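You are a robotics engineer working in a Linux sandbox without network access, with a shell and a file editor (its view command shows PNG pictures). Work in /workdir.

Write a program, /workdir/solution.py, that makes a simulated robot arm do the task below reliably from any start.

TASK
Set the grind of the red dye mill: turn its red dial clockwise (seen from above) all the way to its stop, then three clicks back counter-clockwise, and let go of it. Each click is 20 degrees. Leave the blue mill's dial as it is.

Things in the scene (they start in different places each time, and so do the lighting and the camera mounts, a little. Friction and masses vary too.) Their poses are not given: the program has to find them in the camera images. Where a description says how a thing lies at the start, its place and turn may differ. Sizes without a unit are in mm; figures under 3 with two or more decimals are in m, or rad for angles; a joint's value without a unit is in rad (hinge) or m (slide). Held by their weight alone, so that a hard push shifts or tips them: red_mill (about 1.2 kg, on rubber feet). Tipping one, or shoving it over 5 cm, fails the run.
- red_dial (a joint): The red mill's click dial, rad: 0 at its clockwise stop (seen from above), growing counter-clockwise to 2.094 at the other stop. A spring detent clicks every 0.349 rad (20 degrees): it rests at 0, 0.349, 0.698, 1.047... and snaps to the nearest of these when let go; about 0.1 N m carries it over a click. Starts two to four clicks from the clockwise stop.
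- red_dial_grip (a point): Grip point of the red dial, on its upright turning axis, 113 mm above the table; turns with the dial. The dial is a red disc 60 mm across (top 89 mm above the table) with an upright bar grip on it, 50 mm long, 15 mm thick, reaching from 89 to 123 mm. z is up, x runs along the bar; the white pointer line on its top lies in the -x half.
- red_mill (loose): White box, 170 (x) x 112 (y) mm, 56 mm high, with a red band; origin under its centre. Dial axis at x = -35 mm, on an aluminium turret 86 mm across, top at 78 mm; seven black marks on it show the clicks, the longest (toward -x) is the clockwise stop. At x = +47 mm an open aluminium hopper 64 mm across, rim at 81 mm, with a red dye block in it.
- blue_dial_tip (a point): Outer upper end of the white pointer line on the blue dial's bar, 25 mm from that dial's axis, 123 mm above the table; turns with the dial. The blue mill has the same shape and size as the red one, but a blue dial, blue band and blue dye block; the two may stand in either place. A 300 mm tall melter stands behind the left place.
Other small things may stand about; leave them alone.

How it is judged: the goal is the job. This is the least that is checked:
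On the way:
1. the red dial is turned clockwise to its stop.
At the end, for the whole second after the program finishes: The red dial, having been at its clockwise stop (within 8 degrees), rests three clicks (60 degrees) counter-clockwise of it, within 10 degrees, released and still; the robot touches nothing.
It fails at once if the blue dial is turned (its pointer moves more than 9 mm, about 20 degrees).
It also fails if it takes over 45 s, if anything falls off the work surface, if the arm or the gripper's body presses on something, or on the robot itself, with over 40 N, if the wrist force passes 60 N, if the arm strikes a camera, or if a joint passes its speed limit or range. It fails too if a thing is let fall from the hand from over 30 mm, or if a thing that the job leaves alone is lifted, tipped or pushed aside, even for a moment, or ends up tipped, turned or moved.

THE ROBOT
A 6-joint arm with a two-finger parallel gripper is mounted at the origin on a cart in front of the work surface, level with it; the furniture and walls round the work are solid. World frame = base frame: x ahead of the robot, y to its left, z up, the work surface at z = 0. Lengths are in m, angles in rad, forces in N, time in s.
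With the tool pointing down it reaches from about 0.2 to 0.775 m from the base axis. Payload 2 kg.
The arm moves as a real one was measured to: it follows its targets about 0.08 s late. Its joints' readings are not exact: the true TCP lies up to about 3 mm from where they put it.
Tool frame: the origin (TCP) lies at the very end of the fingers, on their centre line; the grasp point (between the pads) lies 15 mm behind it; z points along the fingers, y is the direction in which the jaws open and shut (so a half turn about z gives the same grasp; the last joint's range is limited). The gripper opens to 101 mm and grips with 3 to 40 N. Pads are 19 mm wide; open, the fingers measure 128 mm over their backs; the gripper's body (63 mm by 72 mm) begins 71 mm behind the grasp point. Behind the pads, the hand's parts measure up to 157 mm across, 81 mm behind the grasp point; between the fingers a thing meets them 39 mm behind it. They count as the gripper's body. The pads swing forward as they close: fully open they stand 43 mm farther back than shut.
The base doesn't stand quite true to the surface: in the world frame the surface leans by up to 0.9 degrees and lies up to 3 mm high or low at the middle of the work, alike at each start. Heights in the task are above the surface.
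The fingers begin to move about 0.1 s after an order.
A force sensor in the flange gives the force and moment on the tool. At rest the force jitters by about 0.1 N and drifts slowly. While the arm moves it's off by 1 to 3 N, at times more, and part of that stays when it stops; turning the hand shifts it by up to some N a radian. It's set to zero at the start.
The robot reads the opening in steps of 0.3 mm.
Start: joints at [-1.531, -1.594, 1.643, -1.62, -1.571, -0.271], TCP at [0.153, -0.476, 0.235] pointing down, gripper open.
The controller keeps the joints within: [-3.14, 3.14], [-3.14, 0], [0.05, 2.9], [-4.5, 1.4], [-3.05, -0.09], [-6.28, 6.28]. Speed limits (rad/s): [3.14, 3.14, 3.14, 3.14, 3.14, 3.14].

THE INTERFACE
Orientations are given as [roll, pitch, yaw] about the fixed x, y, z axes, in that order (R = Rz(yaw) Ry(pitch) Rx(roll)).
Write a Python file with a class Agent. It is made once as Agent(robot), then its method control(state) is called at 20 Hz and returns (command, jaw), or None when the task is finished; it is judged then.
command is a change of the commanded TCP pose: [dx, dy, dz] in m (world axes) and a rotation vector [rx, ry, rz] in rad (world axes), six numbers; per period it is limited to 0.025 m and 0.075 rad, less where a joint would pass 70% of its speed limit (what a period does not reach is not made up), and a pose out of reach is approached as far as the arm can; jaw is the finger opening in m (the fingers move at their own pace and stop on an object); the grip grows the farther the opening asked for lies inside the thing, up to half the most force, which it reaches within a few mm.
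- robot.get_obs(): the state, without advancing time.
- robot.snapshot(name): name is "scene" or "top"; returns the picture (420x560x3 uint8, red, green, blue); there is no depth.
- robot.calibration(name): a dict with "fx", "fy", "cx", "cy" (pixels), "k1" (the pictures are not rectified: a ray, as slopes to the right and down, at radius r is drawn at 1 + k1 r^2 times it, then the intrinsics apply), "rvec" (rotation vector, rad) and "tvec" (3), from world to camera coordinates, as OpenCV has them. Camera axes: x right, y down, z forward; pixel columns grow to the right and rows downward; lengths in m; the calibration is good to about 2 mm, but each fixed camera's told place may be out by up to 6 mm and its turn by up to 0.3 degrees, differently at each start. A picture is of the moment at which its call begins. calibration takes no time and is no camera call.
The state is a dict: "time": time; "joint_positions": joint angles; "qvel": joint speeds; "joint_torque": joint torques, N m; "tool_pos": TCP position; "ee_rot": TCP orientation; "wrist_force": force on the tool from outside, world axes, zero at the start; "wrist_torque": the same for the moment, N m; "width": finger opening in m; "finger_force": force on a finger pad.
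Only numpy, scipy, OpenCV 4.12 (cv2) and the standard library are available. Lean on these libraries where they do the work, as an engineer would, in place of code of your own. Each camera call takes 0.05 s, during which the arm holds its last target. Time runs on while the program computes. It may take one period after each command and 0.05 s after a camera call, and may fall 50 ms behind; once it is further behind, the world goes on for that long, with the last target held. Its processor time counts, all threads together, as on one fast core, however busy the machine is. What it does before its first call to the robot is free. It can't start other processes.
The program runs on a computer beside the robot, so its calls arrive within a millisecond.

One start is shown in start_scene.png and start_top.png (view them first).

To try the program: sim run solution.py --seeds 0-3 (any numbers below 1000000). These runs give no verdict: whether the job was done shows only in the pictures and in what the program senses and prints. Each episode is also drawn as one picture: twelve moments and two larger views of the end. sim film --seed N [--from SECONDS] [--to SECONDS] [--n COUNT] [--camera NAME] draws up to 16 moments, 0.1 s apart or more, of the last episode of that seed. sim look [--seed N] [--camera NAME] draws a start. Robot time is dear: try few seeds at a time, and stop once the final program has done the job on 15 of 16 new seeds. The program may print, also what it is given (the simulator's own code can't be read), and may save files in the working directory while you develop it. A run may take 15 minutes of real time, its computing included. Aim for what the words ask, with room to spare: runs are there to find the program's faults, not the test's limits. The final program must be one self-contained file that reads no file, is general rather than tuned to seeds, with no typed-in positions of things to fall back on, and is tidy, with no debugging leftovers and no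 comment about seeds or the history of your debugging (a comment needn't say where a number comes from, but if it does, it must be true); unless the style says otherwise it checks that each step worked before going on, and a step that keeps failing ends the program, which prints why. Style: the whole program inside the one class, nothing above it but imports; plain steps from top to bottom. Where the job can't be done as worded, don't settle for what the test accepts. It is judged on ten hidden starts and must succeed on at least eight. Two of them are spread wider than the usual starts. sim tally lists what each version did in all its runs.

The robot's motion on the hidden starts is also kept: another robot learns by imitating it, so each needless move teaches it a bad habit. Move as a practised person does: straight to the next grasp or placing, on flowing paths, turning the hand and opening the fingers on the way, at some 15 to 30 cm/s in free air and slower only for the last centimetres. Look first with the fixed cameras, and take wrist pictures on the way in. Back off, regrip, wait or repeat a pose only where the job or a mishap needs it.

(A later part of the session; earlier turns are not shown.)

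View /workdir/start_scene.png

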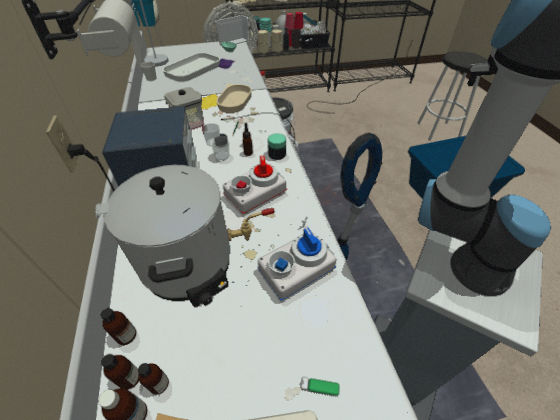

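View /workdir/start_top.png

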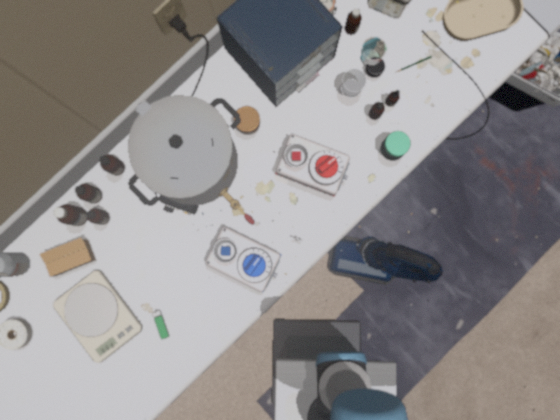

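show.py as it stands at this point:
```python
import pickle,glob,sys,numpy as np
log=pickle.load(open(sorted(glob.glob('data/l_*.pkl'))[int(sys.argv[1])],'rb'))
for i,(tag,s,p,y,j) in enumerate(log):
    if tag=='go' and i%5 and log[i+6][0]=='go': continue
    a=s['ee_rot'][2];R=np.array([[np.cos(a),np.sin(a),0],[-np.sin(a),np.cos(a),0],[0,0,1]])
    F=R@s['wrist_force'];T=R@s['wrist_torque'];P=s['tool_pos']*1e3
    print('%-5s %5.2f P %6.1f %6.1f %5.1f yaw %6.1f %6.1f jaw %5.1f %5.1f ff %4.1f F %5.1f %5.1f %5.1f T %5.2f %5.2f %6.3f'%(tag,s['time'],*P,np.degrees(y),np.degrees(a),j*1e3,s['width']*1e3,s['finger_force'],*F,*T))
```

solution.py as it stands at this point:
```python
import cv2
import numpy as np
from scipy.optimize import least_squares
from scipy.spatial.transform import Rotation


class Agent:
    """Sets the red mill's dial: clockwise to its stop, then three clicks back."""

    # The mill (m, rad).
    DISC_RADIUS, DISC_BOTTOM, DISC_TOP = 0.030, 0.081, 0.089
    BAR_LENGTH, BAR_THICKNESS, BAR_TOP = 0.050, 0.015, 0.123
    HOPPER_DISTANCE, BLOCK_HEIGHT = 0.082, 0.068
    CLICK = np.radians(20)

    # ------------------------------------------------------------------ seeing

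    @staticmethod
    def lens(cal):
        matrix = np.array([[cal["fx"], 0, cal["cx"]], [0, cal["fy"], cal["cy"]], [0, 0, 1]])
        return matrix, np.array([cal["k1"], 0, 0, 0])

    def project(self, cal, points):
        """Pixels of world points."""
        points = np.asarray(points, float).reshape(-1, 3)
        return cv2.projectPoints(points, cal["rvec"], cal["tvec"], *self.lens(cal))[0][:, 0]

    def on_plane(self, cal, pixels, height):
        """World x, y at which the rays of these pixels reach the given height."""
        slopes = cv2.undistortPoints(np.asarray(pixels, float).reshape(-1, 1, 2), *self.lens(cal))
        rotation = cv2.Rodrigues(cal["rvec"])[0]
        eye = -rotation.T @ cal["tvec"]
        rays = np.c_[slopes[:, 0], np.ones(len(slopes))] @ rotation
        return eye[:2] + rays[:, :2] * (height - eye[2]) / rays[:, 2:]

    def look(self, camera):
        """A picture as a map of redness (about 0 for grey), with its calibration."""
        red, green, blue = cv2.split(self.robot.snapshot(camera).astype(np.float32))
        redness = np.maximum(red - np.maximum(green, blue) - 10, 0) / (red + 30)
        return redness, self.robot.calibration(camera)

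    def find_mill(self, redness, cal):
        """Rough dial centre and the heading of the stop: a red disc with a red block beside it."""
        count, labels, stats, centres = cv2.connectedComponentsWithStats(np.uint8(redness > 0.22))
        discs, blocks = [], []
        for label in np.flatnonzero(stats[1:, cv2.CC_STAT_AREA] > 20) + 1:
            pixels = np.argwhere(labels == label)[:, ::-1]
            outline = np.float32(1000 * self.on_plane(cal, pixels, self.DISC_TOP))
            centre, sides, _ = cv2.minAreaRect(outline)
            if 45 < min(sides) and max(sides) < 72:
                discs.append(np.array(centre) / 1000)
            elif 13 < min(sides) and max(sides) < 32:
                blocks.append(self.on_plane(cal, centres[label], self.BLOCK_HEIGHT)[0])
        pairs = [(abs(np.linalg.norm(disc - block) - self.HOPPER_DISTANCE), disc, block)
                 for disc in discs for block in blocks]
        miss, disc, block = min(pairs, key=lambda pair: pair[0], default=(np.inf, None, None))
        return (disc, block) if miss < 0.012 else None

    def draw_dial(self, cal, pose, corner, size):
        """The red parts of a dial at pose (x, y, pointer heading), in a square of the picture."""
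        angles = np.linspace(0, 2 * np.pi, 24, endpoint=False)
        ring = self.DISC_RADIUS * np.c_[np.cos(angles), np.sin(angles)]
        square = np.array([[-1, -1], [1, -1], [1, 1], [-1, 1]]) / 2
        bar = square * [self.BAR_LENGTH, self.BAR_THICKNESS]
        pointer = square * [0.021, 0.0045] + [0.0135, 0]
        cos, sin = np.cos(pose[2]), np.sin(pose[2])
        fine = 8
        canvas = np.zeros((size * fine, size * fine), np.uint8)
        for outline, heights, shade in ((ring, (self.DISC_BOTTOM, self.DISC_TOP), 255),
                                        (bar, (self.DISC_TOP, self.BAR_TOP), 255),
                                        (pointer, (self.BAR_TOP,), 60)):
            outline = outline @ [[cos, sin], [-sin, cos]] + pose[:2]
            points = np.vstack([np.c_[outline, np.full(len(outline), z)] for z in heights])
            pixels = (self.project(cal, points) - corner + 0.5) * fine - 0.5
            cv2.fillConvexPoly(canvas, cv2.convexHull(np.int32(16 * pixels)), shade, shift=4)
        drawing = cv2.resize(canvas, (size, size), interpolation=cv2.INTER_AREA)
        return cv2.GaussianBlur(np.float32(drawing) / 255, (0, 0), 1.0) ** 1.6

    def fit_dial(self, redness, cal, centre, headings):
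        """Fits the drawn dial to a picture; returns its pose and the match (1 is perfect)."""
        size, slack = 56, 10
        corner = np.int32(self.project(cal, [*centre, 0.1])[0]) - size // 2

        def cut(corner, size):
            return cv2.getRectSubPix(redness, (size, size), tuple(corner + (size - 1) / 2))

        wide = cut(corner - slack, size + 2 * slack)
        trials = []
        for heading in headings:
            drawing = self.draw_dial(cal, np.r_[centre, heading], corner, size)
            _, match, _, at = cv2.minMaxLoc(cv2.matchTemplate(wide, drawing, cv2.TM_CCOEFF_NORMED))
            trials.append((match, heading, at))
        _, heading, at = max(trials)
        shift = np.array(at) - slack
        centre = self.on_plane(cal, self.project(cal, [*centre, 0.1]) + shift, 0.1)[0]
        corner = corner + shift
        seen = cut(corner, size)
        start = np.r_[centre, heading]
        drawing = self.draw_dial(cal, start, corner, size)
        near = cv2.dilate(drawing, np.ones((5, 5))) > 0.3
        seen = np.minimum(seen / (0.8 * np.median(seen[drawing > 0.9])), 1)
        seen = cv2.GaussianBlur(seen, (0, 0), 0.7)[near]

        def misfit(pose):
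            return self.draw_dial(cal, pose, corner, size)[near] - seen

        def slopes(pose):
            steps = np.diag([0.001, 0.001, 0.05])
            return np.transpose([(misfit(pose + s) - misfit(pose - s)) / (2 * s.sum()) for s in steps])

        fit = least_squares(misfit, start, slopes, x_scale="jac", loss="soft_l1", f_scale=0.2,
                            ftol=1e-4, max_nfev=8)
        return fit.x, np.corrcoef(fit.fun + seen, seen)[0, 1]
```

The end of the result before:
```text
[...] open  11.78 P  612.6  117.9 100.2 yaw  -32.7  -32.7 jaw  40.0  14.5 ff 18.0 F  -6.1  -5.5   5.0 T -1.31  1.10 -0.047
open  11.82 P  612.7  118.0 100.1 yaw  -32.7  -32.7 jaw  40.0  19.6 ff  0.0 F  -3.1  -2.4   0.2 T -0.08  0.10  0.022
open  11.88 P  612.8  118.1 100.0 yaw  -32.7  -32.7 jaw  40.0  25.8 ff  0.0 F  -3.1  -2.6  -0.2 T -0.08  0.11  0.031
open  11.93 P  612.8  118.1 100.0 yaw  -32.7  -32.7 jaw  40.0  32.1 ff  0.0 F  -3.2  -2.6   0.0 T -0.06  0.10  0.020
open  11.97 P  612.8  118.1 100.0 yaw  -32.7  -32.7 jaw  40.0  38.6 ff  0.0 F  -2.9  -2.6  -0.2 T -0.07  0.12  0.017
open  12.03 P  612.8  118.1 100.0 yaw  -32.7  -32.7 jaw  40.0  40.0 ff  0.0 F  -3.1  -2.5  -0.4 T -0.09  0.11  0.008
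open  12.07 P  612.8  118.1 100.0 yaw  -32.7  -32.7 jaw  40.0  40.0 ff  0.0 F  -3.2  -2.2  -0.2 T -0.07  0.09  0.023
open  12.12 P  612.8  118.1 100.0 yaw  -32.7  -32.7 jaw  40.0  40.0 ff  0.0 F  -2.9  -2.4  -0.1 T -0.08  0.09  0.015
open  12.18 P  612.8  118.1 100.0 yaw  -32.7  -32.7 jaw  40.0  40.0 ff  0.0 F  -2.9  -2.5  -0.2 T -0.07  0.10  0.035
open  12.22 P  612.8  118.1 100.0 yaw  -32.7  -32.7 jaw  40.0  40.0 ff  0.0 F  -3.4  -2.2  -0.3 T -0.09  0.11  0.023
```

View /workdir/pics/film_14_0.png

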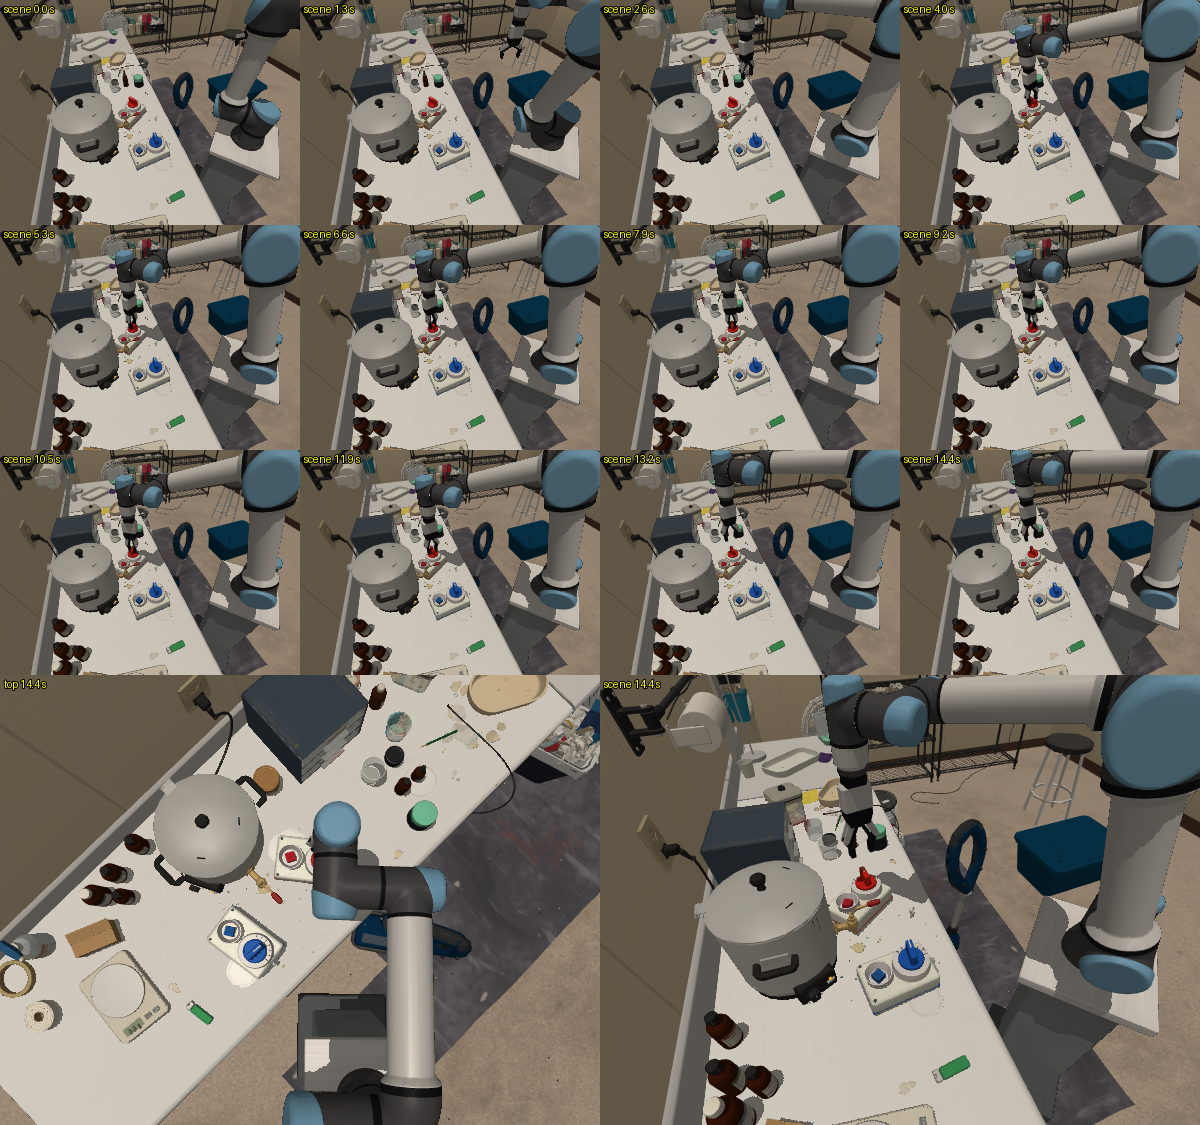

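```bash
cd /workdir; cat > solution.py <<'E'
import cv2
import numpy as np
from scipy.interpolate import BPoly
from scipy.optimize import least_squares


class Agent:
    """Sets the red mill's dial: clockwise to its stop, then three clicks back.

    The fixed cameras find the dial to a few millimetres. The rest is done by feel, from the
    moment at the wrist: centring on the bar, following the dial's axis and finding the stop.
    Each step is a generator of commands; it raises RuntimeError if its check fails.
    Units are m, rad, s and N m.
    """

    # The mill
    DISC_RADIUS, DISC_BOTTOM, DISC_TOP = 0.030, 0.081, 0.089
    BAR_LENGTH, BAR_THICKNESS, BAR_TOP = 0.050, 0.015, 0.123
    HOPPER_DISTANCE, BLOCK_HEIGHT = 0.082, 0.068
    CLICK, CLICKS_IN_RANGE, CLICKS_BACK = np.radians(20), 6, 3

    # Seeing
    GOOD_MATCH = 0.88

    # Moving
    PERIOD = 0.05
    GRIP_HEIGHT, CLEAR_HEIGHT = 0.102, 0.175
    JAW_OPEN, JAW_SHUT = 0.044, 0.008
    TRAVEL_SPEED, TURN_SPEED, CREEP_SPEED = 0.28, 0.9, 0.12

    # Feeling
    STIFFNESS = 4000        # wrist moment per metre of sideways strain on the bar
    TOUCH_MOMENT = 0.15     # a finger has met the bar
    CLICK_TORQUE = 0.12     # exceeded for only a few degrees of each click
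    STOP_TORQUE = 0.22      # more than a click takes, less than twists the mill on its feet

    ATTEMPTS = 3

    def __init__(self, robot):
        self.robot = robot
        self.state = robot.get_obs()
        self.jaw = self.state["width"]
        self.steps = self.job()

    def control(self, state):
        self.state = state
        return next(self.steps, None)

    def job(self):
        try:
            self.find_dial()
        except RuntimeError as fault:
            print(f"Stopped: {fault}")
            return
        for attempt in range(1, self.ATTEMPTS + 1):
            try:
                yield from self.reach_bar()
                yield from self.grip_bar()
                yield from self.turn_to_stop()
                yield from self.turn_back()
                yield from self.let_go()
                self.check_setting()
                return
            except RuntimeError as fault:
                print(f"Attempt {attempt}: {fault}")
                yield from self.let_go()
                self.look_again()
        print("Stopped: the dial could not be set")

    # ---------------------------------------------------------------- steps

    def find_dial(self):
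        """Finds the dial's axis, its pointer's heading and the heading of the stop."""
        for _ in range(self.ATTEMPTS):
            redness, top_cal = self.look("top")
            mill = self.find_mill(redness, top_cal)
            if mill is None:
                continue
            disc, block = mill
            marks = self.heading(disc - block) + self.CLICK * np.arange(self.CLICKS_IN_RANGE + 1)
            top, match = self.fit_dial(redness, top_cal, disc, marks)
            if match > self.GOOD_MATCH:
                break
        else:
            raise RuntimeError("the red dial is not to be seen")
        self.axis, self.pointer = top[:2], top[2]
        self.stop = self.heading(self.axis - block)

        redness, scene_cal = self.look("scene")
        scene, match = self.fit_dial(redness, scene_cal, self.axis, [self.pointer])
        self.scene_error = np.zeros(2)
        if match > self.GOOD_MATCH:
            self.axis = self.combine([(top_cal, top[:2]), (scene_cal, scene[:2])])
            self.scene_error = scene[:2] - self.axis

    def reach_bar(self):
        """One curve over the bench and down astride the bar, setting hand and jaws on the way."""
        self.pos, self.yaw = self.state["tool_pos"].copy(), self.state["ee_rot"][2]
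        start, start_yaw, start_jaw = self.pos, self.yaw, self.jaw
        turn = self.wrap(2 * (self.pointer - start_yaw)) / 2
        goal, above = np.r_[self.axis, self.GRIP_HEIGHT], np.r_[self.axis, start[2]]
        via = (start + above) / 2
        via[:2] *= max(1, 0.36 / np.linalg.norm(via[:2]))   # keeps the hand off the robot's base
        curve = BPoly(np.array([start, via, above, above, goal])[:, None], [0, 1])
        points = curve(np.linspace(0, 1, 500))
        along = np.r_[0, np.cumsum(np.linalg.norm(np.diff(points, axis=0), axis=1))]

        length, gone, speed = along[-1], 0, 0
        lead_in = max(length - 0.1, 0.4 * length)
        while gone < length:
            speed = min(speed + 0.04, self.TRAVEL_SPEED, 0.025 + 3 * (length - gone))
            gone += speed * self.PERIOD
            share = self.ease(gone / lead_in)
            self.jaw = start_jaw + share * (self.JAW_OPEN - start_jaw)
            if length - gone > 0.04:
                free_force = self.state["wrist_force"][2]
            elif self.state["wrist_force"][2] - free_force > 10:
                raise RuntimeError("a finger landed on something")
            yield self.move([np.interp(gone, along, axis) for axis in points.T],
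                            start_yaw + share * turn)
        if np.linalg.norm(self.state["tool_pos"] - goal) > 0.008:
            raise RuntimeError("the hand did not reach the dial")

    def grip_bar(self):
        """Closes the jaws, shifting the hand toward the bar as soon as one finger meets it."""
        across = self.rotation(self.yaw)[:, 1]
        free_moments = []
        for _ in range(40):
            if len(free_moments) < 4:   # the fingers have yet to move
                free_moments.append(self.state["wrist_torque"])
                self.zero_moment = np.mean(free_moments, axis=0)
            if self.holding():
                return
            target = self.pos.copy()
            strain = self.strain() @ across
            if abs(strain) * self.STIFFNESS > self.TOUCH_MOMENT:
                gap = max(self.state["width"] - self.BAR_THICKNESS - 0.0005, 0) / 2
                ahead = (self.pos - self.state["tool_pos"])[:2] @ across
                target[:2] += (strain + np.copysign(gap, strain) - ahead) * across
            self.jaw = max(self.jaw - (0.002 if self.jaw > 0.028 else 0.0012), self.JAW_SHUT)
            yield self.move(target, self.yaw)
        raise RuntimeError("the fingers did not close on the bar")

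    def turn_to_stop(self):
        """Turns clockwise, creeping where the stop is due, until the dial is felt to block."""
        self.start_following()
        start = free_yaw = self.yaw
        due = start - self.CLICK * round(self.wrap(self.pointer - self.stop) / self.CLICK)
        speed = 0
        while start - self.yaw < (self.CLICKS_IN_RANGE + 1) * self.CLICK:
            torque = self.state["wrist_torque"][2] - self.zero_moment[2]
            yaw = self.hand_yaw()
            if torque < self.CLICK_TORQUE:
                free_yaw = yaw
            hard_stop = torque > self.STOP_TORQUE and yaw < due + 0.4 * self.CLICK
            if hard_stop or free_yaw - yaw > 0.5 * self.CLICK:
                self.pointer += yaw - start
                self.stop_yaw = yaw
                return
            if free_yaw < due - 0.5 * self.CLICK:   # it was one more click, not the stop
                due -= self.CLICK
            brake = self.CREEP_SPEED + 4 * max(self.yaw - due - 0.02, 0)
            speed = min(speed + 0.07, self.TURN_SPEED, brake)
            yield self.turn(self.yaw - speed * self.PERIOD)
        raise RuntimeError("the dial's stop was not felt")

    def turn_back(self):
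        """Turns the wanted number of clicks counter-clockwise from the stop."""
        start, goal = self.yaw, self.stop_yaw + self.CLICKS_BACK * self.CLICK
        ticks = round(1.3 * (goal - start) / self.TURN_SPEED / self.PERIOD)
        for tick in range(1, ticks + 1):
            yield self.turn(start + (goal - start) * self.ease(tick / ticks))
        if abs(self.hand_yaw() - goal) > 0.2 * self.CLICK:
            raise RuntimeError("the hand did not turn back all the way")
        self.pointer += goal - self.stop_yaw

    def let_go(self):
        """Opens the jaws and, once they are off the bar, rises clear of it."""
        self.jaw = self.JAW_OPEN
        for _ in range(20):
            if self.state["width"] > self.BAR_THICKNESS + 0.008:
                break
            yield self.move(self.pos, self.yaw)
        start, rise = self.pos, self.CLEAR_HEIGHT - self.pos[2]
        ticks = 12 if rise > 0.001 else 0
        for tick in range(1, ticks + 1):
            yield self.move(start + [0, 0, rise * self.ease(tick / ticks)], self.yaw)

    def check_setting(self):
        """Checks in the scene picture that the dial has stayed where the hand left it."""
        left_at = self.pointer
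        if not self.look_again():
            print("Dial set by feel; the scene camera cannot see it to confirm")
        elif abs(self.wrap(self.pointer - left_at)) > 0.6 * self.CLICK:
            raise RuntimeError("the dial rests on another click")
        else:
            print("Dial set three clicks from its stop")

    def look_again(self):
        """Updates the dial's pose from the scene camera (the arm hides it from the top one)."""
        marks = self.stop + self.CLICK * np.arange(self.CLICKS_IN_RANGE + 1)
        pose, match = self.fit_dial(*self.look("scene"), self.axis + self.scene_error, marks)
        if match > self.GOOD_MATCH:
            self.axis, self.pointer = pose[:2] - self.scene_error, pose[2]
        return match > self.GOOD_MATCH

    # ---------------------------------------------------------------- moving and feeling

    def move(self, pos, yaw):
        """The command that takes the hand's target to this place and yaw."""
        command = np.r_[pos - self.pos, 0, 0, yaw - self.yaw]
        self.pos, self.yaw = np.array(pos), yaw
        return command, self.jaw

    def hand_yaw(self):
        """The measured yaw, on the same turn as the commanded one."""
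        return self.yaw + self.wrap(self.state["ee_rot"][2] - self.yaw)

    def holding(self):
        return self.state["finger_force"] > 10 and abs(self.state["width"] - self.BAR_THICKNESS) < 0.004

    def strain(self):
        """The sideways shift of the hand (world x, y) that would unload the mill."""
        moment = self.state["wrist_torque"] - self.zero_moment
        return np.array([-moment[1], moment[0]]) / self.STIFFNESS

    def start_following(self):
        """Starts a Kalman filter on the dial's axis: x, y in the world, then x, y in the hand.

        The grip has centred the hand across the bar, but not along it.
        """
        self.pivot = np.r_[self.state["tool_pos"][:2], 0, 0]
        self.pivot_cov = np.diag([0.02, 0.02, 0.004, 0.0003]) ** 2

    def turn(self, yaw):
        """The command that turns the held bar to this yaw, about the axis felt so far."""
        if not self.holding():
            raise RuntimeError("the bar slipped from the fingers")
        model = np.c_[np.eye(2), -self.rotation(self.hand_yaw())]
        unloaded = self.state["tool_pos"][:2] + self.strain()
        cov = self.pivot_cov + np.eye(4) * 0.00005 ** 2
        gain = cov @ model.T @ np.linalg.inv(model @ cov @ model.T + np.eye(2) * 0.00015 ** 2)
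        self.pivot = self.pivot + gain @ (unloaded - model @ self.pivot)
        self.pivot_cov = cov - gain @ model @ cov
        place = self.pivot[:2] - self.rotation(yaw) @ self.pivot[2:]
        return self.move(np.r_[place, self.pos[2]], yaw)

    # ---------------------------------------------------------------- seeing

    def look(self, camera):
        """A picture as a map of redness (0 for grey, low for dark brown), and its calibration."""
        red, green, blue = cv2.split(self.robot.snapshot(camera).astype(np.float32))
        redness = np.maximum(red - np.maximum(green, blue) - 10, 0) / (red + 30)
        return redness, self.robot.calibration(camera)

    def find_mill(self, redness, cal):
        """Rough places of a red disc and of the red block beside it, or None."""
        _, labels, stats, centres = cv2.connectedComponentsWithStats(np.uint8(redness > 0.22))
        discs, blocks = [], []
        for label in np.flatnonzero(stats[1:, cv2.CC_STAT_AREA] > 20) + 1:
            pixels = np.argwhere(labels == label)[:, ::-1]
            patch_mm = np.float32(1000 * self.on_plane(cal, pixels, self.DISC_TOP))
            centre_mm, sides_mm, _ = cv2.minAreaRect(patch_mm)
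            if 45 < min(sides_mm) and max(sides_mm) < 72:
                discs.append(np.array(centre_mm) / 1000)
            elif 13 < min(sides_mm) and max(sides_mm) < 32:
                blocks.append(self.on_plane(cal, centres[label], self.BLOCK_HEIGHT)[0])
        pairs = [(abs(np.linalg.norm(disc - block) - self.HOPPER_DISTANCE), disc, block)
                 for disc in discs for block in blocks]
        miss, disc, block = min(pairs, key=lambda pair: pair[0], default=(np.inf, None, None))
        return (disc, block) if miss < 0.012 else None

    def fit_dial(self, redness, cal, centre, headings):
        """Fits a drawn dial to a picture, from a rough centre and some trial pointer headings.

        Returns its pose (x, y, pointer heading) and the match (1 is perfect).
        """
        size, slack = 56, 10
        middle = self.project(cal, [*centre, self.DISC_TOP])[0]
        corner = np.int32(middle) - size // 2

        def cut(corner, size):
            return cv2.getRectSubPix(redness, (size, size), tuple(corner + (size - 1) / 2))

        # Coarse: slide a drawing of each heading over the neighbourhood.
        wide = cut(corner - slack, size + 2 * slack)
        trials = []
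        for heading in headings:
            drawing = self.draw_dial(cal, np.r_[centre, heading], corner, size)
            _, match, _, at = cv2.minMaxLoc(cv2.matchTemplate(wide, drawing, cv2.TM_CCOEFF_NORMED))
            trials.append((match, heading, at))
        _, heading, at = max(trials)
        shift = np.array(at) - slack
        corner = corner + shift
        start = np.r_[self.on_plane(cal, middle + shift, self.DISC_TOP)[0], heading]

        # Fine: least squares on the pixels on and near the dial, with its shading levelled.
        drawing = self.draw_dial(cal, start, corner, size)
        near = cv2.dilate(drawing, np.ones((5, 5))) > 0.3
        seen = cut(corner, size)
        seen = np.minimum(seen / max(0.8 * np.median(seen[drawing > 0.9]), 0.1), 1)
        seen = cv2.GaussianBlur(seen, (0, 0), 0.7)[near]
        if not seen.any():
            return start, 0

        def misfit(pose):
            return self.draw_dial(cal, pose, corner, size)[near] - seen

        def slopes(pose):
            return np.transpose([(misfit(pose + step) - misfit(pose - step)) / (2 * step.sum())
                                 for step in np.diag([0.001, 0.001, 0.05])])

        fit = least_squares(misfit, start, slopes, x_scale="jac", loss="soft_l1", f_scale=0.2,
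                            ftol=1e-4, max_nfev=8)
        return fit.x, np.corrcoef(fit.fun + seen, seen)[0, 1]

    def draw_dial(self, cal, pose, corner, size):
        """The redness of a dial at this pose, as seen in a square of the picture."""
        angles = np.linspace(0, 2 * np.pi, 24, endpoint=False)
        disc = self.DISC_RADIUS * np.c_[np.cos(angles), np.sin(angles)]
        square = np.array([[-1, -1], [1, -1], [1, 1], [-1, 1]]) / 2
        bar = square * [self.BAR_LENGTH, self.BAR_THICKNESS]
        pointer = square * [0.021, 0.0045] + [0.0135, 0]
        fine = 8
        canvas = np.zeros((size * fine, size * fine), np.uint8)
        for outline, heights, shade in ((disc, [self.DISC_BOTTOM, self.DISC_TOP], 255),
                                        (bar, [self.DISC_TOP, self.BAR_TOP], 255),
                                        (pointer, [self.BAR_TOP], 60)):
            outline = pose[:2] + outline @ self.rotation(pose[2]).T
            points = np.vstack([np.c_[outline, np.full(len(outline), z)] for z in heights])
            pixels = (self.project(cal, points) - corner + 0.5) * fine - 0.5
            cv2.fillConvexPoly(canvas, cv2.convexHull(np.int32(16 * pixels)), shade, shift=4)
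        drawing = cv2.resize(canvas, (size, size), interpolation=cv2.INTER_AREA)
        # Redness falls off faster than coverage in the mixed pixels at an edge.
        return cv2.GaussianBlur(np.float32(drawing) / 255, (0, 0), 1.0) ** 1.6

    def combine(self, sightings):
        """The x, y at the disc's height nearest to all the cameras' lines of sight."""
        weights = []
        for cal, place in sightings:
            ray = np.r_[place, self.DISC_TOP] - self.eye(cal)
            distance = np.linalg.norm(ray)
            spread = np.hypot(0.003, 0.002 * distance)   # of the camera's told place and turn
            weights.append((np.eye(2) - np.outer(ray[:2], ray[:2]) / distance ** 2) / spread ** 2)
        pulls = [weight @ place for weight, (_, place) in zip(weights, sightings)]
        return np.linalg.solve(sum(weights), sum(pulls))

    # ---------------------------------------------------------------- geometry

    def project(self, cal, points):
        """The pixels of world points."""
        points = np.asarray(points, float).reshape(-1, 3)
        return cv2.projectPoints(points, cal["rvec"], cal["tvec"], *self.lens(cal))[0][:, 0]

    def on_plane(self, cal, pixels, height):
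        """The world x, y at which the rays of these pixels reach the given height."""
        slopes = cv2.undistortPoints(np.asarray(pixels, float).reshape(-1, 1, 2), *self.lens(cal))
        rays = np.c_[slopes[:, 0], np.ones(len(slopes))] @ cv2.Rodrigues(cal["rvec"])[0]
        eye = self.eye(cal)
        return eye[:2] + rays[:, :2] * (height - eye[2]) / rays[:, 2:]

    @staticmethod
    def lens(cal):
        matrix = np.array([[cal["fx"], 0, cal["cx"]], [0, cal["fy"], cal["cy"]], [0, 0, 1]])
        return matrix, np.array([cal["k1"], 0, 0, 0])

    @staticmethod
    def eye(cal):
        return -cv2.Rodrigues(cal["rvec"])[0].T @ cal["tvec"]

    @staticmethod
    def rotation(angle):
        return np.array([[np.cos(angle), -np.sin(angle)], [np.sin(angle), np.cos(angle)]])

    @staticmethod
    def heading(vector):
        return np.arctan2(vector[1], vector[0])

    @staticmethod
    def wrap(angle):
        return (angle + np.pi) % (2 * np.pi) - np.pi

    @staticmethod
    def ease(share):
        """Runs smoothly from 0 to 1 as share does."""
        return (1 - np.cos(np.pi * min(share, 1))) / 2
E
cat > wrap.txt <<'E'


Base=Agent
class Agent(Base):
    def __init__(s,robot):
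        s.log=[];s.fits=[];s.pics=[];super().__init__(robot)
    def look(s,c):
        r=super().look(c);s.pics.append((c,)+r);return r
    def fit_dial(s,*a):
        r=super().fit_dial(*a);s.fits.append(r);return r
    def control(s,st):
        r=super().control(st)
        g=s.steps.gi_yieldfrom;tag=g.__name__[-5:] if g else 'end'
        if not s.log: s.a0=(s.axis.copy(),s.pointer,s.stop)
        s.log.append((tag,st,s.pos.copy(),s.yaw,s.jaw,getattr(s,'pivot',np.zeros(4)).copy()))
        if r is None:
            import pickle,time
            pickle.dump((s.log,s.fits,s.a0,s.pics,s.zero_moment,getattr(s,'stop_yaw',0)),open('/workdir/data/m_%d.pkl'%time.time_ns(),'wb'))
        return r
E
cat > show.py <<'E'
import pickle,glob,sys,numpy as np
log,*_=pickle.load(open(sorted(glob.glob('data/m_*.pkl'))[int(sys.argv[1])],'rb'))
for i,(tag,s,p,y,j,pv) in enumerate(log):
    if tag=='h_bar' and log[i+3][0]=='h_bar': continue
    a=s['ee_rot'][2];R=np.array([[np.cos(a),np.sin(a),0],[-np.sin(a),np.cos(a),0],[0,0,1]])
    F=R@s['wrist_force'];T=R@s['wrist_torque'];P=s['tool_pos']*1e3
    print('%-5s %5.2f P %5.1f %5.1f %3.0f y %6.1f %6.1f j %4.1f %4.1f f %2.0f F %4.1f %4.1f %4.1f T %5.2f %5.2f %5.2f e %4.1f %4.1f'%(tag,s['time'],*P,np.degrees(y),np.degrees(a),j*1e3,s['width']*1e3,s['finger_force'],*F,*T,*pv[2:]*1e3))
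E
cat > summ.py <<'E'
import pickle,glob,sys,numpy as np
np.set_printoptions(precision=1,suppress=True,sign=' ')
for f in sorted(glob.glob('data/m_*.pkl'))[-int(sys.argv[1]):]:
    log,fits,(ax,ptr,stop),pics,z,sy=pickle.load(open(f,'rb'))
    sel=lambda t:[l for l in log if l[0]==t]
    M=lambda t:np.array([np.hypot(*(l[1]['wrist_torque']-z)[:2]) for l in sel(t)])
    cw=sel('_stop');y0=sel('p_bar')[-1][3];pv=sel('_back')[-1][5]
    tz=np.array([l[1]['wrist_torque'][2]-z[2] for l in cw]);yy=np.array([l[1]['ee_rot'][2] for l in cw])
    tb=max(l[1]['wrist_torque'][2]-z[2] for l in sel('_back'))
    d=np.degrees
    print(ax*1e3,'err',(pv[:2]-ax)*1e3,'top',(pv[:2]-fits[0][0][:2])*1e3,'sc',(pv[:2]-fits[1][0][:2])*1e3,'| start %.0f turned %.1f final(scene) %.0f m %.2f %.2f %.2f moved %.1f| M %.1f %.1f %.1f click %.2f stop %.2f t %.1f'%(d(ptr-stop),d(y0-sy),d(fits[-1][0][2]-stop),fits[0][1],fits[1][1],fits[-1][1],1e3*np.linalg.norm(fits[-1][0][:2]-fits[1][0][:2]),M('p_bar').max(),M('_stop').max(),M('_back').max(),tz[np.unwrap(yy)>np.unwrap(yy)[-1]+.1].max(),tb,log[-1][1]['time']))
E
cat solution.py wrap.txt > dev.py; sim run dev.py --seeds 1-3; python3 summ.py 3; python3 show.py -3
```

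```text
seed 1: ran (10.12 s, 0.12 s of it while the program computed)
  peaks (forces smoothed over 0.04 s; joint_speed as a share of its limit): {'wrist_N': 6.63, 'joint_speed': 0.34}
  printed:
    Dial set three clicks from its stop
seed 2: ran (11.1 s, 0.1 s of it while the program computed)
  peaks (forces smoothed over 0.04 s; joint_speed as a share of its limit): {'wrist_N': 5.87, 'joint_speed': 0.34}
  printed:
    Dial set three clicks from its stop
seed 3: ran (10.61 s, 0.16 s of it while the program computed)
  peaks (forces smoothed over 0.04 s; joint_speed as a share of its limit): {'wrist_N': 8.96, 'joint_speed': 0.34}
  printed:
    Dial set three clicks from its stop
seed 1 drawn, picture: /workdir/pics/film_17_1.png
seed 2 drawn, picture: /workdir/pics/film_17_2.png
seed 3 drawn, picture: /workdir/pics/film_17_3.png
3 run
[ 395.6  197.3] err [ 0.3 -7. ] top [ 3.4 -8.3] sc [-2.3 -5.1] | start 39 turned 40.8 final(scene) 58 m 1.00 0.99 0.99 moved 0.2| M 1.4 0.5 0.4 click 0.18 stop 0.34 t 8.7
[ 364.7  311.7] err [-0.8  0.2] top [ 0.1  3.7] sc [-1.2 -2.9] | start 41 turned 41.2 final(scene) 60 m 0.99 0.99 1.00 moved 0.5| M 1.9 1.0 0.4 click 0.25 stop 0.32 t 9.2
[ 701.8   49.6] err [-1.1 -5.7] top [-5.7 -2.4] sc [  6.4 -13.3] | start 64 turned 64.0 final(scene) 59 m 1.00 0.98 0.98 moved 0.1| M 1.0 0.8 0.4 click 0.22 stop 0.37 t 9.7
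h_bar  3.46 P 395.5 197.3 111 y  -77.6  -77.6 j 44.0 44.0 f  0 F  0.2 -0.3  0.8 T  0.01 -0.01 -0.00 e  0.0  0.0
h_bar  3.51 P 395.5 197.3 108 y  -77.6  -77.6 j 44.0 44.0 f  0 F -0.6 -0.4 -0.0 T -0.00  0.01 -0.00 e  0.0  0.0
h_bar  3.56 P 395.5 197.3 106 y  -77.6  -77.6 j 44.0 44.0 f  0 F -0.1 -0.1 -0.2 T  0.01 -0.00  0.01 e  0.0  0.0
p_bar  3.61 P 395.5 197.3 104 y  -77.6  -77.6 j 42.0 44.0 f  0 F -0.3  0.1 -0.4 T  0.00  0.01 -0.01 e  0.0  0.0
p_bar  3.66 P 395.5 197.3 103 y  -77.6  -77.6 j 40.0 44.0 f  0 F -0.0 -0.3 -0.7 T  0.01  0.00  0.00 e  0.0  0.0
p_bar  3.71 P 395.4 197.3 102 y  -77.6  -77.6 j 38.0 44.0 f  0 F -0.3  0.0 -0.5 T  0.00  0.03  0.00 e  0.0  0.0
p_bar  3.76 P 395.5 197.3 102 y  -77.6  -77.6 j 36.0 42.0 f  0 F -0.2 -0.1 -0.4 T  0.01 -0.01 -0.00 e  0.0  0.0
p_bar  3.81 P 395.5 197.3 102 y  -77.6  -77.6 j 34.0 40.0 f  0 F -0.5 -0.3 -0.3 T -0.02  0.02  0.00 e  0.0  0.0
p_bar  3.86 P 395.5 197.3 102 y  -77.6  -77.6 j 32.0 38.1 f  0 F -0.6  0.0 -0.2 T  0.01 -0.01 -0.02 e  0.0  0.0
p_bar  3.91 P 395.5 197.3 102 y  -77.6  -77.6 j 30.0 36.1 f  0 F -0.5 -0.2  0.1 T  0.00  0.00  0.01 e  0.0  0.0
p_bar  3.96 P 395.5 197.3 102 y  -77.6  -77.6 j 28.0 34.1 f  0 F -0.6 -0.2 -0.1 T  0.01  0.01  0.00 e  0.0  0.0
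p_bar  4.01 P 395.5 197.3 102 y  -77.6  -77.6 j 26.8 32.1 f  0 F -0.7 -0.1 -0.3 T -0.01  0.02 -0.00 e  0.0  0.0
p_bar  4.06 P 395.5 197.3 102 y  -77.6  -77.6 j 25.6 30.1 f  0 F -0.6  0.1 -0.2 T  0.00  0.02 -0.00 e  0.0  0.0
p_bar  4.11 P 395.5 197.3 102 y  -77.6  -77.6 j 24.4 28.1 f  0 F -0.6  0.2 -0.2 T -0.01  0.02 -0.01 e  0.0  0.0
p_bar  4.16 P 395.5 197.3 102 y  -77.6  -77.6 j 23.2 26.7 f  0 F -0.5 -0.2 -0.2 T  0.01  0.00 -0.01 e  0.0  0.0
p_bar  4.21 P 395.5 197.3 102 y  -77.6  -77.6 j 22.0 25.6 f  0 F -0.5 -0.1 -0.3 T  0.00  0.01 -0.00 e  0.0  0.0
p_bar  4.26 P 395.5 197.3 102 y  -77.6  -77.6 j 20.8 24.4 f  0 F -0.4 -0.2 -0.2 T  0.01 -0.00  0.00 e  0.0  0.0
p_bar  4.31 P 395.5 197.3 102 y  -77.6  -77.6 j 19.6 23.3 f  0 F -0.4 -0.2 -0.2 T  0.02 -0.00 -0.01 e  0.0  0.0
p_bar  4.36 P 395.5 197.3 102 y  -77.6  -77.6 j 18.4 22.2 f  0 F -0.7 -0.1 -0.3 T  0.01  0.01  0.00 e  0.0  0.0
p_bar  4.41 P 395.5 197.3 102 y  -77.6  -77.6 j 17.2 20.7 f  0 F -0.5 -0.3  0.0 T  0.01 -0.00 -0.01 e  0.0  0.0
p_bar  4.46 P 395.5 197.3 102 y  -77.6  -77.6 j 16.0 19.6 f  0 F -0.4 -0.4 -0.0 T  0.01  0.01 -0.01 e  0.0  0.0
p_bar  4.51 P 395.5 197.3 102 y  -77.6  -77.6 j 14.8 18.5 f  0 F -0.5 -0.3 -0.3 T  0.01  0.00 -0.02 e  0.0  0.0
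p_bar  4.56 P 395.5 197.3 102 y  -77.6  -77.6 j 13.6 17.3 f  1 F -0.6 -1.7  1.1 T -0.48 -0.03 -0.01 e  0.0  0.0
p_bar  4.61 P 395.2 197.2 102 y  -77.6  -77.6 j 12.4 16.2 f  2 F -0.5 -4.3  4.0 T -1.40  0.01 -0.02 e  0.0  0.0
p_bar  4.66 P 394.6 197.1 102 y  -77.6  -77.6 j 11.2 15.1 f  2 F  0.2 -3.1  2.9 T -0.97 -0.07 -0.02 e  0.0  0.0
_stop  4.71 P 394.5 197.1 102 y  -77.8  -77.6 j 11.2 14.5 f 14 F  0.3 -1.4  2.0 T -0.46 -0.10 -0.02 e -0.0  0.0
_stop  4.76 P 394.5 197.0 102 y  -78.2  -77.6 j 11.2 14.2 f 18 F  0.0 -0.5  2.0 T -0.22 -0.07  0.01 e  0.0 -0.0
_stop  4.81 P 394.5 197.0 102 y  -78.8  -77.8 j 11.2 14.2 f 18 F -0.4 -0.3  2.2 T -0.15 -0.01  0.04 e  0.0 -0.0
_stop  4.86 P 394.5 197.0 102 y  -79.6  -78.1 j 11.2 14.2 f 18 F -0.2  0.0  2.3 T -0.08 -0.01  0.09 e  0.1 -0.0
_stop  4.91 P 394.5 197.0 102 y  -80.6  -78.6 j 11.2 14.2 f 18 F  0.0 -0.1  1.9 T -0.00 -0.03  0.13 e  0.5 -0.0
_stop  4.96 P 394.6 197.0 102 y  -81.8  -79.3 j 11.2 14.2 f 18 F  0.5  0.0  1.2 T  0.19 -0.04  0.18 e  1.4 -0.0
_stop  5.01 P 394.6 197.1 102 y  -83.2  -80.2 j 11.2 14.2 f 18 F -0.1  0.9  0.9 T  0.41 -0.01  0.15 e  2.8 -0.1
_stop  5.06 P 394.8 197.1 102 y  -84.8  -81.3 j 11.2 14.2 f 18 F -0.4  0.9  0.7 T  0.52  0.02  0.13 e  4.2 -0.1
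_stop  5.11 P 394.9 197.1 102 y  -86.6  -82.6 j 11.2 14.2 f 18 F -0.2  1.3  1.0 T  0.48  0.05  0.11 e  5.1 -0.1
_stop  5.16 P 395.2 197.1 102 y  -88.6  -84.1 j 11.2 14.2 f 18 F  0.3  0.4  1.3 T  0.33  0.01  0.08 e  5.7 -0.1
_stop  5.21 P 395.4 197.2 102 y  -90.8  -85.8 j 11.2 14.2 f 18 F -0.2  0.4  1.3 T  0.19  0.03  0.06 e  6.1 -0.1
_stop  5.26 P 395.6 197.2 102 y  -93.2  -87.7 j 11.2 14.2 f 18 F -0.5 -0.6  0.8 T  0.09 -0.02  0.01 e  6.3 -0.1
_stop  5.31 P 395.9 197.2 102 y  -95.8  -89.8 j 11.2 14.2 f 18 F  0.0 -1.2  1.9 T  0.02 -0.01  0.01 e  6.5 -0.1
_stop  5.36 P 396.2 197.2 102 y  -98.4  -92.1 j 11.2 14.2 f 18 F  1.1 -1.2  1.8 T -0.01 -0.02 -0.01 e  6.6 -0.1
_stop  5.41 P 396.5 197.2 102 y -101.0  -94.6 j 11.2 14.2 f 18 F  1.1 -1.9  1.3 T -0.04 -0.02 -0.06 e  6.7 -0.0
_stop  5.46 P 396.8 197.1 102 y -103.6  -97.1 j 11.2 14.2 f 18 F  0.7 -1.8  1.9 T -0.08 -0.06 -0.04 e  6.8 -0.0
_stop  5.51 P 397.1 197.1 102 y -106.1  -99.7 j 11.2 14.2 f 18 F  1.0 -2.2  2.7 T -0.23 -0.12  0.15 e  6.7 -0.1
_stop  5.56 P 397.4 197.0 102 y -108.5 -102.3 j 11.2 14.2 f 18 F  1.1 -1.5  2.7 T -0.19 -0.11  0.08 e  6.7 -0.1
_stop  5.61 P 397.7 196.9 102 y -110.5 -104.8 j 11.2 14.2 f 18 F  0.8 -2.7  1.7 T -0.10 -0.08  0.04 e  6.8 -0.1
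_stop  5.66 P 398.0 196.9 102 y -112.0 -107.3 j 11.2 14.2 f 18 F  1.2 -2.4  1.9 T -0.07 -0.06  0.02 e  6.8 -0.1
_stop  5.71 P 398.3 196.8 102 y -113.2 -109.4 j 11.2 14.2 f 18 F  1.9 -2.7  1.0 T -0.08 -0.08 -0.02 e  6.8 -0.1
_stop  5.76 P 398.5 196.7 102 y -114.2 -111.1 j 11.2 14.2 f 18 F  1.5 -2.9  2.0 T -0.10 -0.09 -0.04 e  6.9 -0.1
_stop  5.81 P 398.7 196.6 102 y -115.0 -112.5 j 11.2 14.2 f 18 F  2.2 -3.1  1.8 T -0.12 -0.10 -0.05 e  6.9 -0.1
_stop  5.86 P 398.8 196.6 102 y -115.7 -113.6 j 11.2 14.2 f 18 F  2.2 -2.9  2.1 T -0.15 -0.11 -0.06 e  6.9 -0.1
_stop  5.91 P 398.9 196.5 102 y -116.2 -114.6 j 11.2 14.2 f 18 F  1.5 -3.8  2.0 T -0.15 -0.13 -0.07 e  6.9 -0.1
_stop  5.96 P 399.0 196.5 102 y -116.6 -115.3 j 11.2 14.2 f 18 F  2.2 -3.7  2.0 T -0.15 -0.13 -0.10 e  6.9 -0.1
_stop  6.01 P 399.0 196.5 102 y -116.9 -115.9 j 11.2 14.2 f 18 F  2.3 -3.7  2.3 T -0.17 -0.14 -0.11 e  6.9 -0.1
_stop  6.06 P 399.1 196.4 102 y -117.3 -116.3 j 11.2 14.2 f 18 F  2.3 -2.9  2.4 T -0.16 -0.14 -0.09 e  6.9 -0.1
_stop  6.11 P 399.1 196.4 102 y -117.6 -116.7 j 11.2 14.2 f 18 F  1.9 -3.6  2.2 T -0.17 -0.14 -0.09 e  6.9 -0.1
_stop  6.16 P 399.2 196.4 102 y -117.9 -117.1 j 11.2 14.2 f 18 F  2.1 -3.3  2.0 T -0.16 -0.16 -0.08 e  6.9 -0.1
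_stop  6.21 P 399.2 196.4 102 y -118.3 -117.4 j 11.2 14.2 f 18 F  2.3 -3.9  2.5 T -0.21 -0.16 -0.06 e  6.9 -0.1
_stop  6.26 P 399.2 196.4 102 y -118.6 -117.8 j 11.2 14.2 f 18 F  2.1 -4.1  2.4 T -0.24 -0.17 -0.00 e  6.9 -0.1
_stop  6.31 P 399.3 196.4 102 y -119.0 -118.1 j 11.2 14.2 f 18 F  2.5 -4.0  2.5 T -0.29 -0.22  0.15 e  6.9 -0.0
_back  6.36 P 399.3 196.3 102 y -118.8 -118.4 j 11.2 14.2 f 18 F  2.4 -4.2  2.5 T -0.32 -0.25  0.27 e  6.9 -0.0
_back  6.41 P 399.3 196.3 102 y -118.4 -118.7 j 11.2 14.2 f 19 F  2.8 -4.3  3.1 T -0.33 -0.29  0.34 e  6.9 -0.0
_back  6.46 P 399.3 196.4 102 y -117.6 -118.7 j 11.2 14.2 f 18 F  2.3 -4.4  2.5 T -0.31 -0.12  0.27 e  6.9 -0.0
_back  6.51 P 399.2 196.4 102 y -116.5 -118.4 j 11.2 14.2 f 18 F  2.1 -3.1  2.3 T -0.20 -0.08  0.18 e  6.9 -0.0
_back  6.56 P 399.2 196.4 102 y -115.2 -117.8 j 11.2 14.2 f 18 F  1.3 -3.1  1.9 T -0.12  0.02 -0.08 e  6.9 -0.0
_back  6.61 P 399.1 196.5 102 y -113.5 -116.9 j 11.2 14.2 f 18 F  1.6 -3.0  1.5 T -0.07  0.01 -0.20 e  6.9 -0.0
_back  6.66 P 399.0 196.6 102 y -111.7 -115.8 j 11.2 14.2 f 18 F  1.9 -3.3  2.0 T -0.14 -0.02 -0.21 e  6.9 -0.0
_back  6.71 P 398.8 196.6 102 y -109.6 -114.3 j 11.2 14.2 f 18 F  2.8 -3.8  3.0 T -0.19 -0.07 -0.18 e  6.9 -0.0
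_back  6.76 P 398.6 196.7 102 y -107.2 -112.5 j 11.2 14.2 f 18 F  2.0 -3.0  2.8 T -0.25 -0.10 -0.12 e  6.9 -0.0
_back  6.81 P 398.4 196.8 102 y -104.7 -110.5 j 11.2 14.2 f 18 F  0.9 -3.1  1.8 T -0.28 -0.12 -0.09 e  6.9 -0.0
_back  6.86 P 398.1 196.9 102 y -102.0 -108.3 j 11.2 14.2 f 18 F  0.6 -2.8  2.3 T -0.30 -0.13 -0.08 e  6.9 -0.0
_back  6.91 P 397.9 197.0 102 y  -99.2 -105.9 j 11.2 14.2 f 18 F  1.6 -3.3  2.0 T -0.28 -0.10 -0.04 e  6.9 -0.0
_back  6.96 P 397.5 197.1 102 y  -96.3 -103.3 j 11.2 14.2 f 18 F  0.7 -3.4  2.8 T -0.30 -0.08 -0.02 e  7.0 -0.0
_back  7.01 P 397.2 197.2 102 y  -93.3 -100.6 j 11.2 14.2 f 18 F  1.4 -2.8  2.3 T -0.30 -0.08  0.01 e  7.0  0.0
_back  7.06 P 396.9 197.2 102 y  -90.2  -97.7 j 11.2 14.2 f 18 F  0.9 -1.5  1.5 T -0.11  0.02 -0.08 e  7.0 -0.0
_back  7.11 P 396.5 197.3 102 y  -87.2  -94.8 j 11.2 14.2 f 18 F -0.7 -2.2  2.4 T -0.18  0.02 -0.17 e  7.0 -0.0
_back  7.16 P 396.1 197.3 102 y  -84.1  -91.8 j 11.2 14.2 f 18 F -0.8 -2.1  1.7 T -0.23  0.01 -0.11 e  7.0 -0.0
_back  7.21 P 395.8 197.3 102 y  -81.1  -88.7 j 11.2 14.2 f 18 F  0.5 -2.1  2.1 T -0.28 -0.01 -0.09 e  7.0 -0.0
_back  7.26 P 395.4 197.3 102 y  -78.2  -85.7 j 11.2 14.2 f 18 F  0.7 -1.4  2.2 T -0.31 -0.01 -0.04 e  7.0 -0.0
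_back  7.31 P 395.0 197.2 102 y  -75.4  -82.6 j 11.2 14.2 f 18 F  0.4 -1.7  3.0 T -0.32 -0.02 -0.00 e  7.0 -0.0
_back  7.36 P 394.7 197.2 102 y  -72.7  -79.7 j 11.2 14.2 f 18 F  0.2 -2.0  3.1 T -0.32  0.01  0.05 e  7.0 -0.0
_back  7.41 P 394.3 197.1 102 y  -70.2  -76.8 j 11.2 14.2 f 18 F  0.1 -0.2  1.7 T  0.05  0.10 -0.22 e  7.0 -0.0
_back  7.46 P 394.0 197.0 102 y  -67.9  -74.1 j 11.2 14.2 f 18 F  0.0  0.3  2.7 T -0.11  0.04 -0.13 e  6.9 -0.0
_back  7.51 P 393.7 196.9 102 y  -65.7  -71.5 j 11.2 14.2 f 18 F  0.5 -0.4  2.8 T -0.22 -0.02 -0.09 e  6.9 -0.0
_back  7.56 P 393.5 196.8 102 y  -63.9  -69.1 j 11.2 14.2 f 18 F  0.2 -0.2  2.3 T -0.30 -0.00 -0.04 e  7.0  0.0
_back  7.61 P 393.2 196.7 102 y  -62.2  -66.9 j 11.2 14.2 f 18 F -0.5  0.1  1.9 T -0.30  0.05 -0.03 e  7.0  0.0
_back  7.66 P 393.0 196.6 102 y  -60.9  -64.9 j 11.2 14.2 f 18 F  0.1 -0.5  2.8 T -0.30  0.06  0.01 e  7.0  0.0
_back  7.71 P 392.8 196.5 102 y  -59.8  -63.2 j 11.2 14.2 f 18 F -0.3  0.9  2.8 T -0.30  0.07  0.03 e  7.0  0.0
_back  7.76 P 392.6 196.4 102 y  -59.1  -61.7 j 11.2 14.2 f 18 F  0.4  0.6  3.5 T -0.30  0.05  0.04 e  7.0  0.0
_back  7.81 P 392.5 196.4 102 y  -58.6  -60.5 j 11.2 14.2 f 18 F -0.7  1.0  3.0 T -0.26  0.10  0.05 e  7.0  0.0
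_back  7.86 P 392.4 196.3 102 y  -58.4  -59.5 j 11.2 14.2 f 18 F -0.3  0.9  2.3 T -0.26  0.08  0.07 e  7.0  0.0
et_go  7.91 P 392.3 196.3 102 y  -58.4  -58.9 j 44.0 14.2 f 18 F -0.1  1.0  2.4 T -0.24  0.09  0.07 e  7.0  0.0
et_go  7.96 P 392.3 196.2 102 y  -58.4  -58.6 j 44.0 14.2 f 18 F  0.1  1.2  2.4 T -0.23  0.10  0.08 e  7.0  0.0
et_go  8.01 P 392.3 196.2 102 y  -58.4  -58.5 j 44.0 14.2 f 18 F -0.1  1.2  2.7 T -0.24  0.09  0.08 e  7.0  0.0
et_go  8.06 P 392.2 196.2 102 y  -58.4  -58.5 j 44.0 19.3 f  0 F -0.2  1.4  0.5 T  0.02 -0.00  0.03 e  7.0  0.0
et_go  8.11 P 392.2 196.2 102 y  -58.4  -58.4 j 44.0 25.8 f  0 F  0.2  1.5  0.3 T -0.01 -0.01  0.03 e  7.0  0.0
et_go  8.16 P 392.1 196.2 102 y  -58.4  -58.4 j 44.0 32.1 f  0 F  0.1  1.9 -0.1 T -0.00 -0.01  0.02 e  7.0  0.0
et_go  8.21 P 392.1 196.2 103 y  -58.4  -58.4 j 44.0 38.3 f  0 F -0.6  1.6 -1.2 T  0.00 -0.02  0.02 e  7.0  0.0
et_go  8.26 P 392.0 196.2 105 y  -58.4  -58.4 j 44.0 43.5 f  0 F -0.2  0.6 -1.3 T  0.01  0.00  0.03 e  7.0  0.0
et_go  8.31 P 391.9 196.2 110 y  -58.4  -58.4 j 44.0 44.0 f  0 F -1.0  1.0 -1.1 T  0.00  0.02  0.01 e  7.0  0.0
et_go  8.36 P 392.0 196.2 117 y  -58.4  -58.4 j 44.0 44.0 f  0 F -0.4  0.5 -1.3 T  0.02  0.01  0.02 e  7.0  0.0
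et_go  8.41 P 392.1 196.2 125 y  -58.4  -58.4 j 44.0 44.0 f  0 F  0.0  1.8 -0.5 T  0.01  0.00  0.01 e  7.0  0.0
et_go  8.46 P 392.2 196.2 134 y  -58.4  -58.4 j 44.0 44.0 f  0 F -0.4  1.2 -0.6 T  0.01  0.00  0.01 e  7.0  0.0
et_go  8.51 P 392.3 196.2 143 y  -58.4  -58.4 j 44.0 44.0 f  0 F -0.2  1.3 -0.5 T  0.02  0.02  0.01 e  7.0  0.0
et_go  8.56 P 392.3 196.2 152 y  -58.4  -58.4 j 44.0 44.0 f  0 F -0.8  1.2 -0.2 T  0.02  0.01  0.01 e  7.0  0.0
et_go  8.61 P 392.4 196.2 160 y  -58.4  -58.4 j 44.0 44.0 f  0 F -1.3  1.6 -0.3 T  0.01  0.01  0.02 e  7.0  0.0
et_go  8.66 P 392.5 196.3 167 y  -58.4  -58.4 j 44.0 44.0 f  0 F -0.8  0.8  0.1 T  0.02  0.03  0.02 e  7.0  0.0
end    8.71 P 392.5 196.3 172 y  -58.4  -58.4 j 44.0 44.0 f  0 F -0.1  1.1  0.5 T  0.00  0.01  0.03 e  7.0  0.0
```

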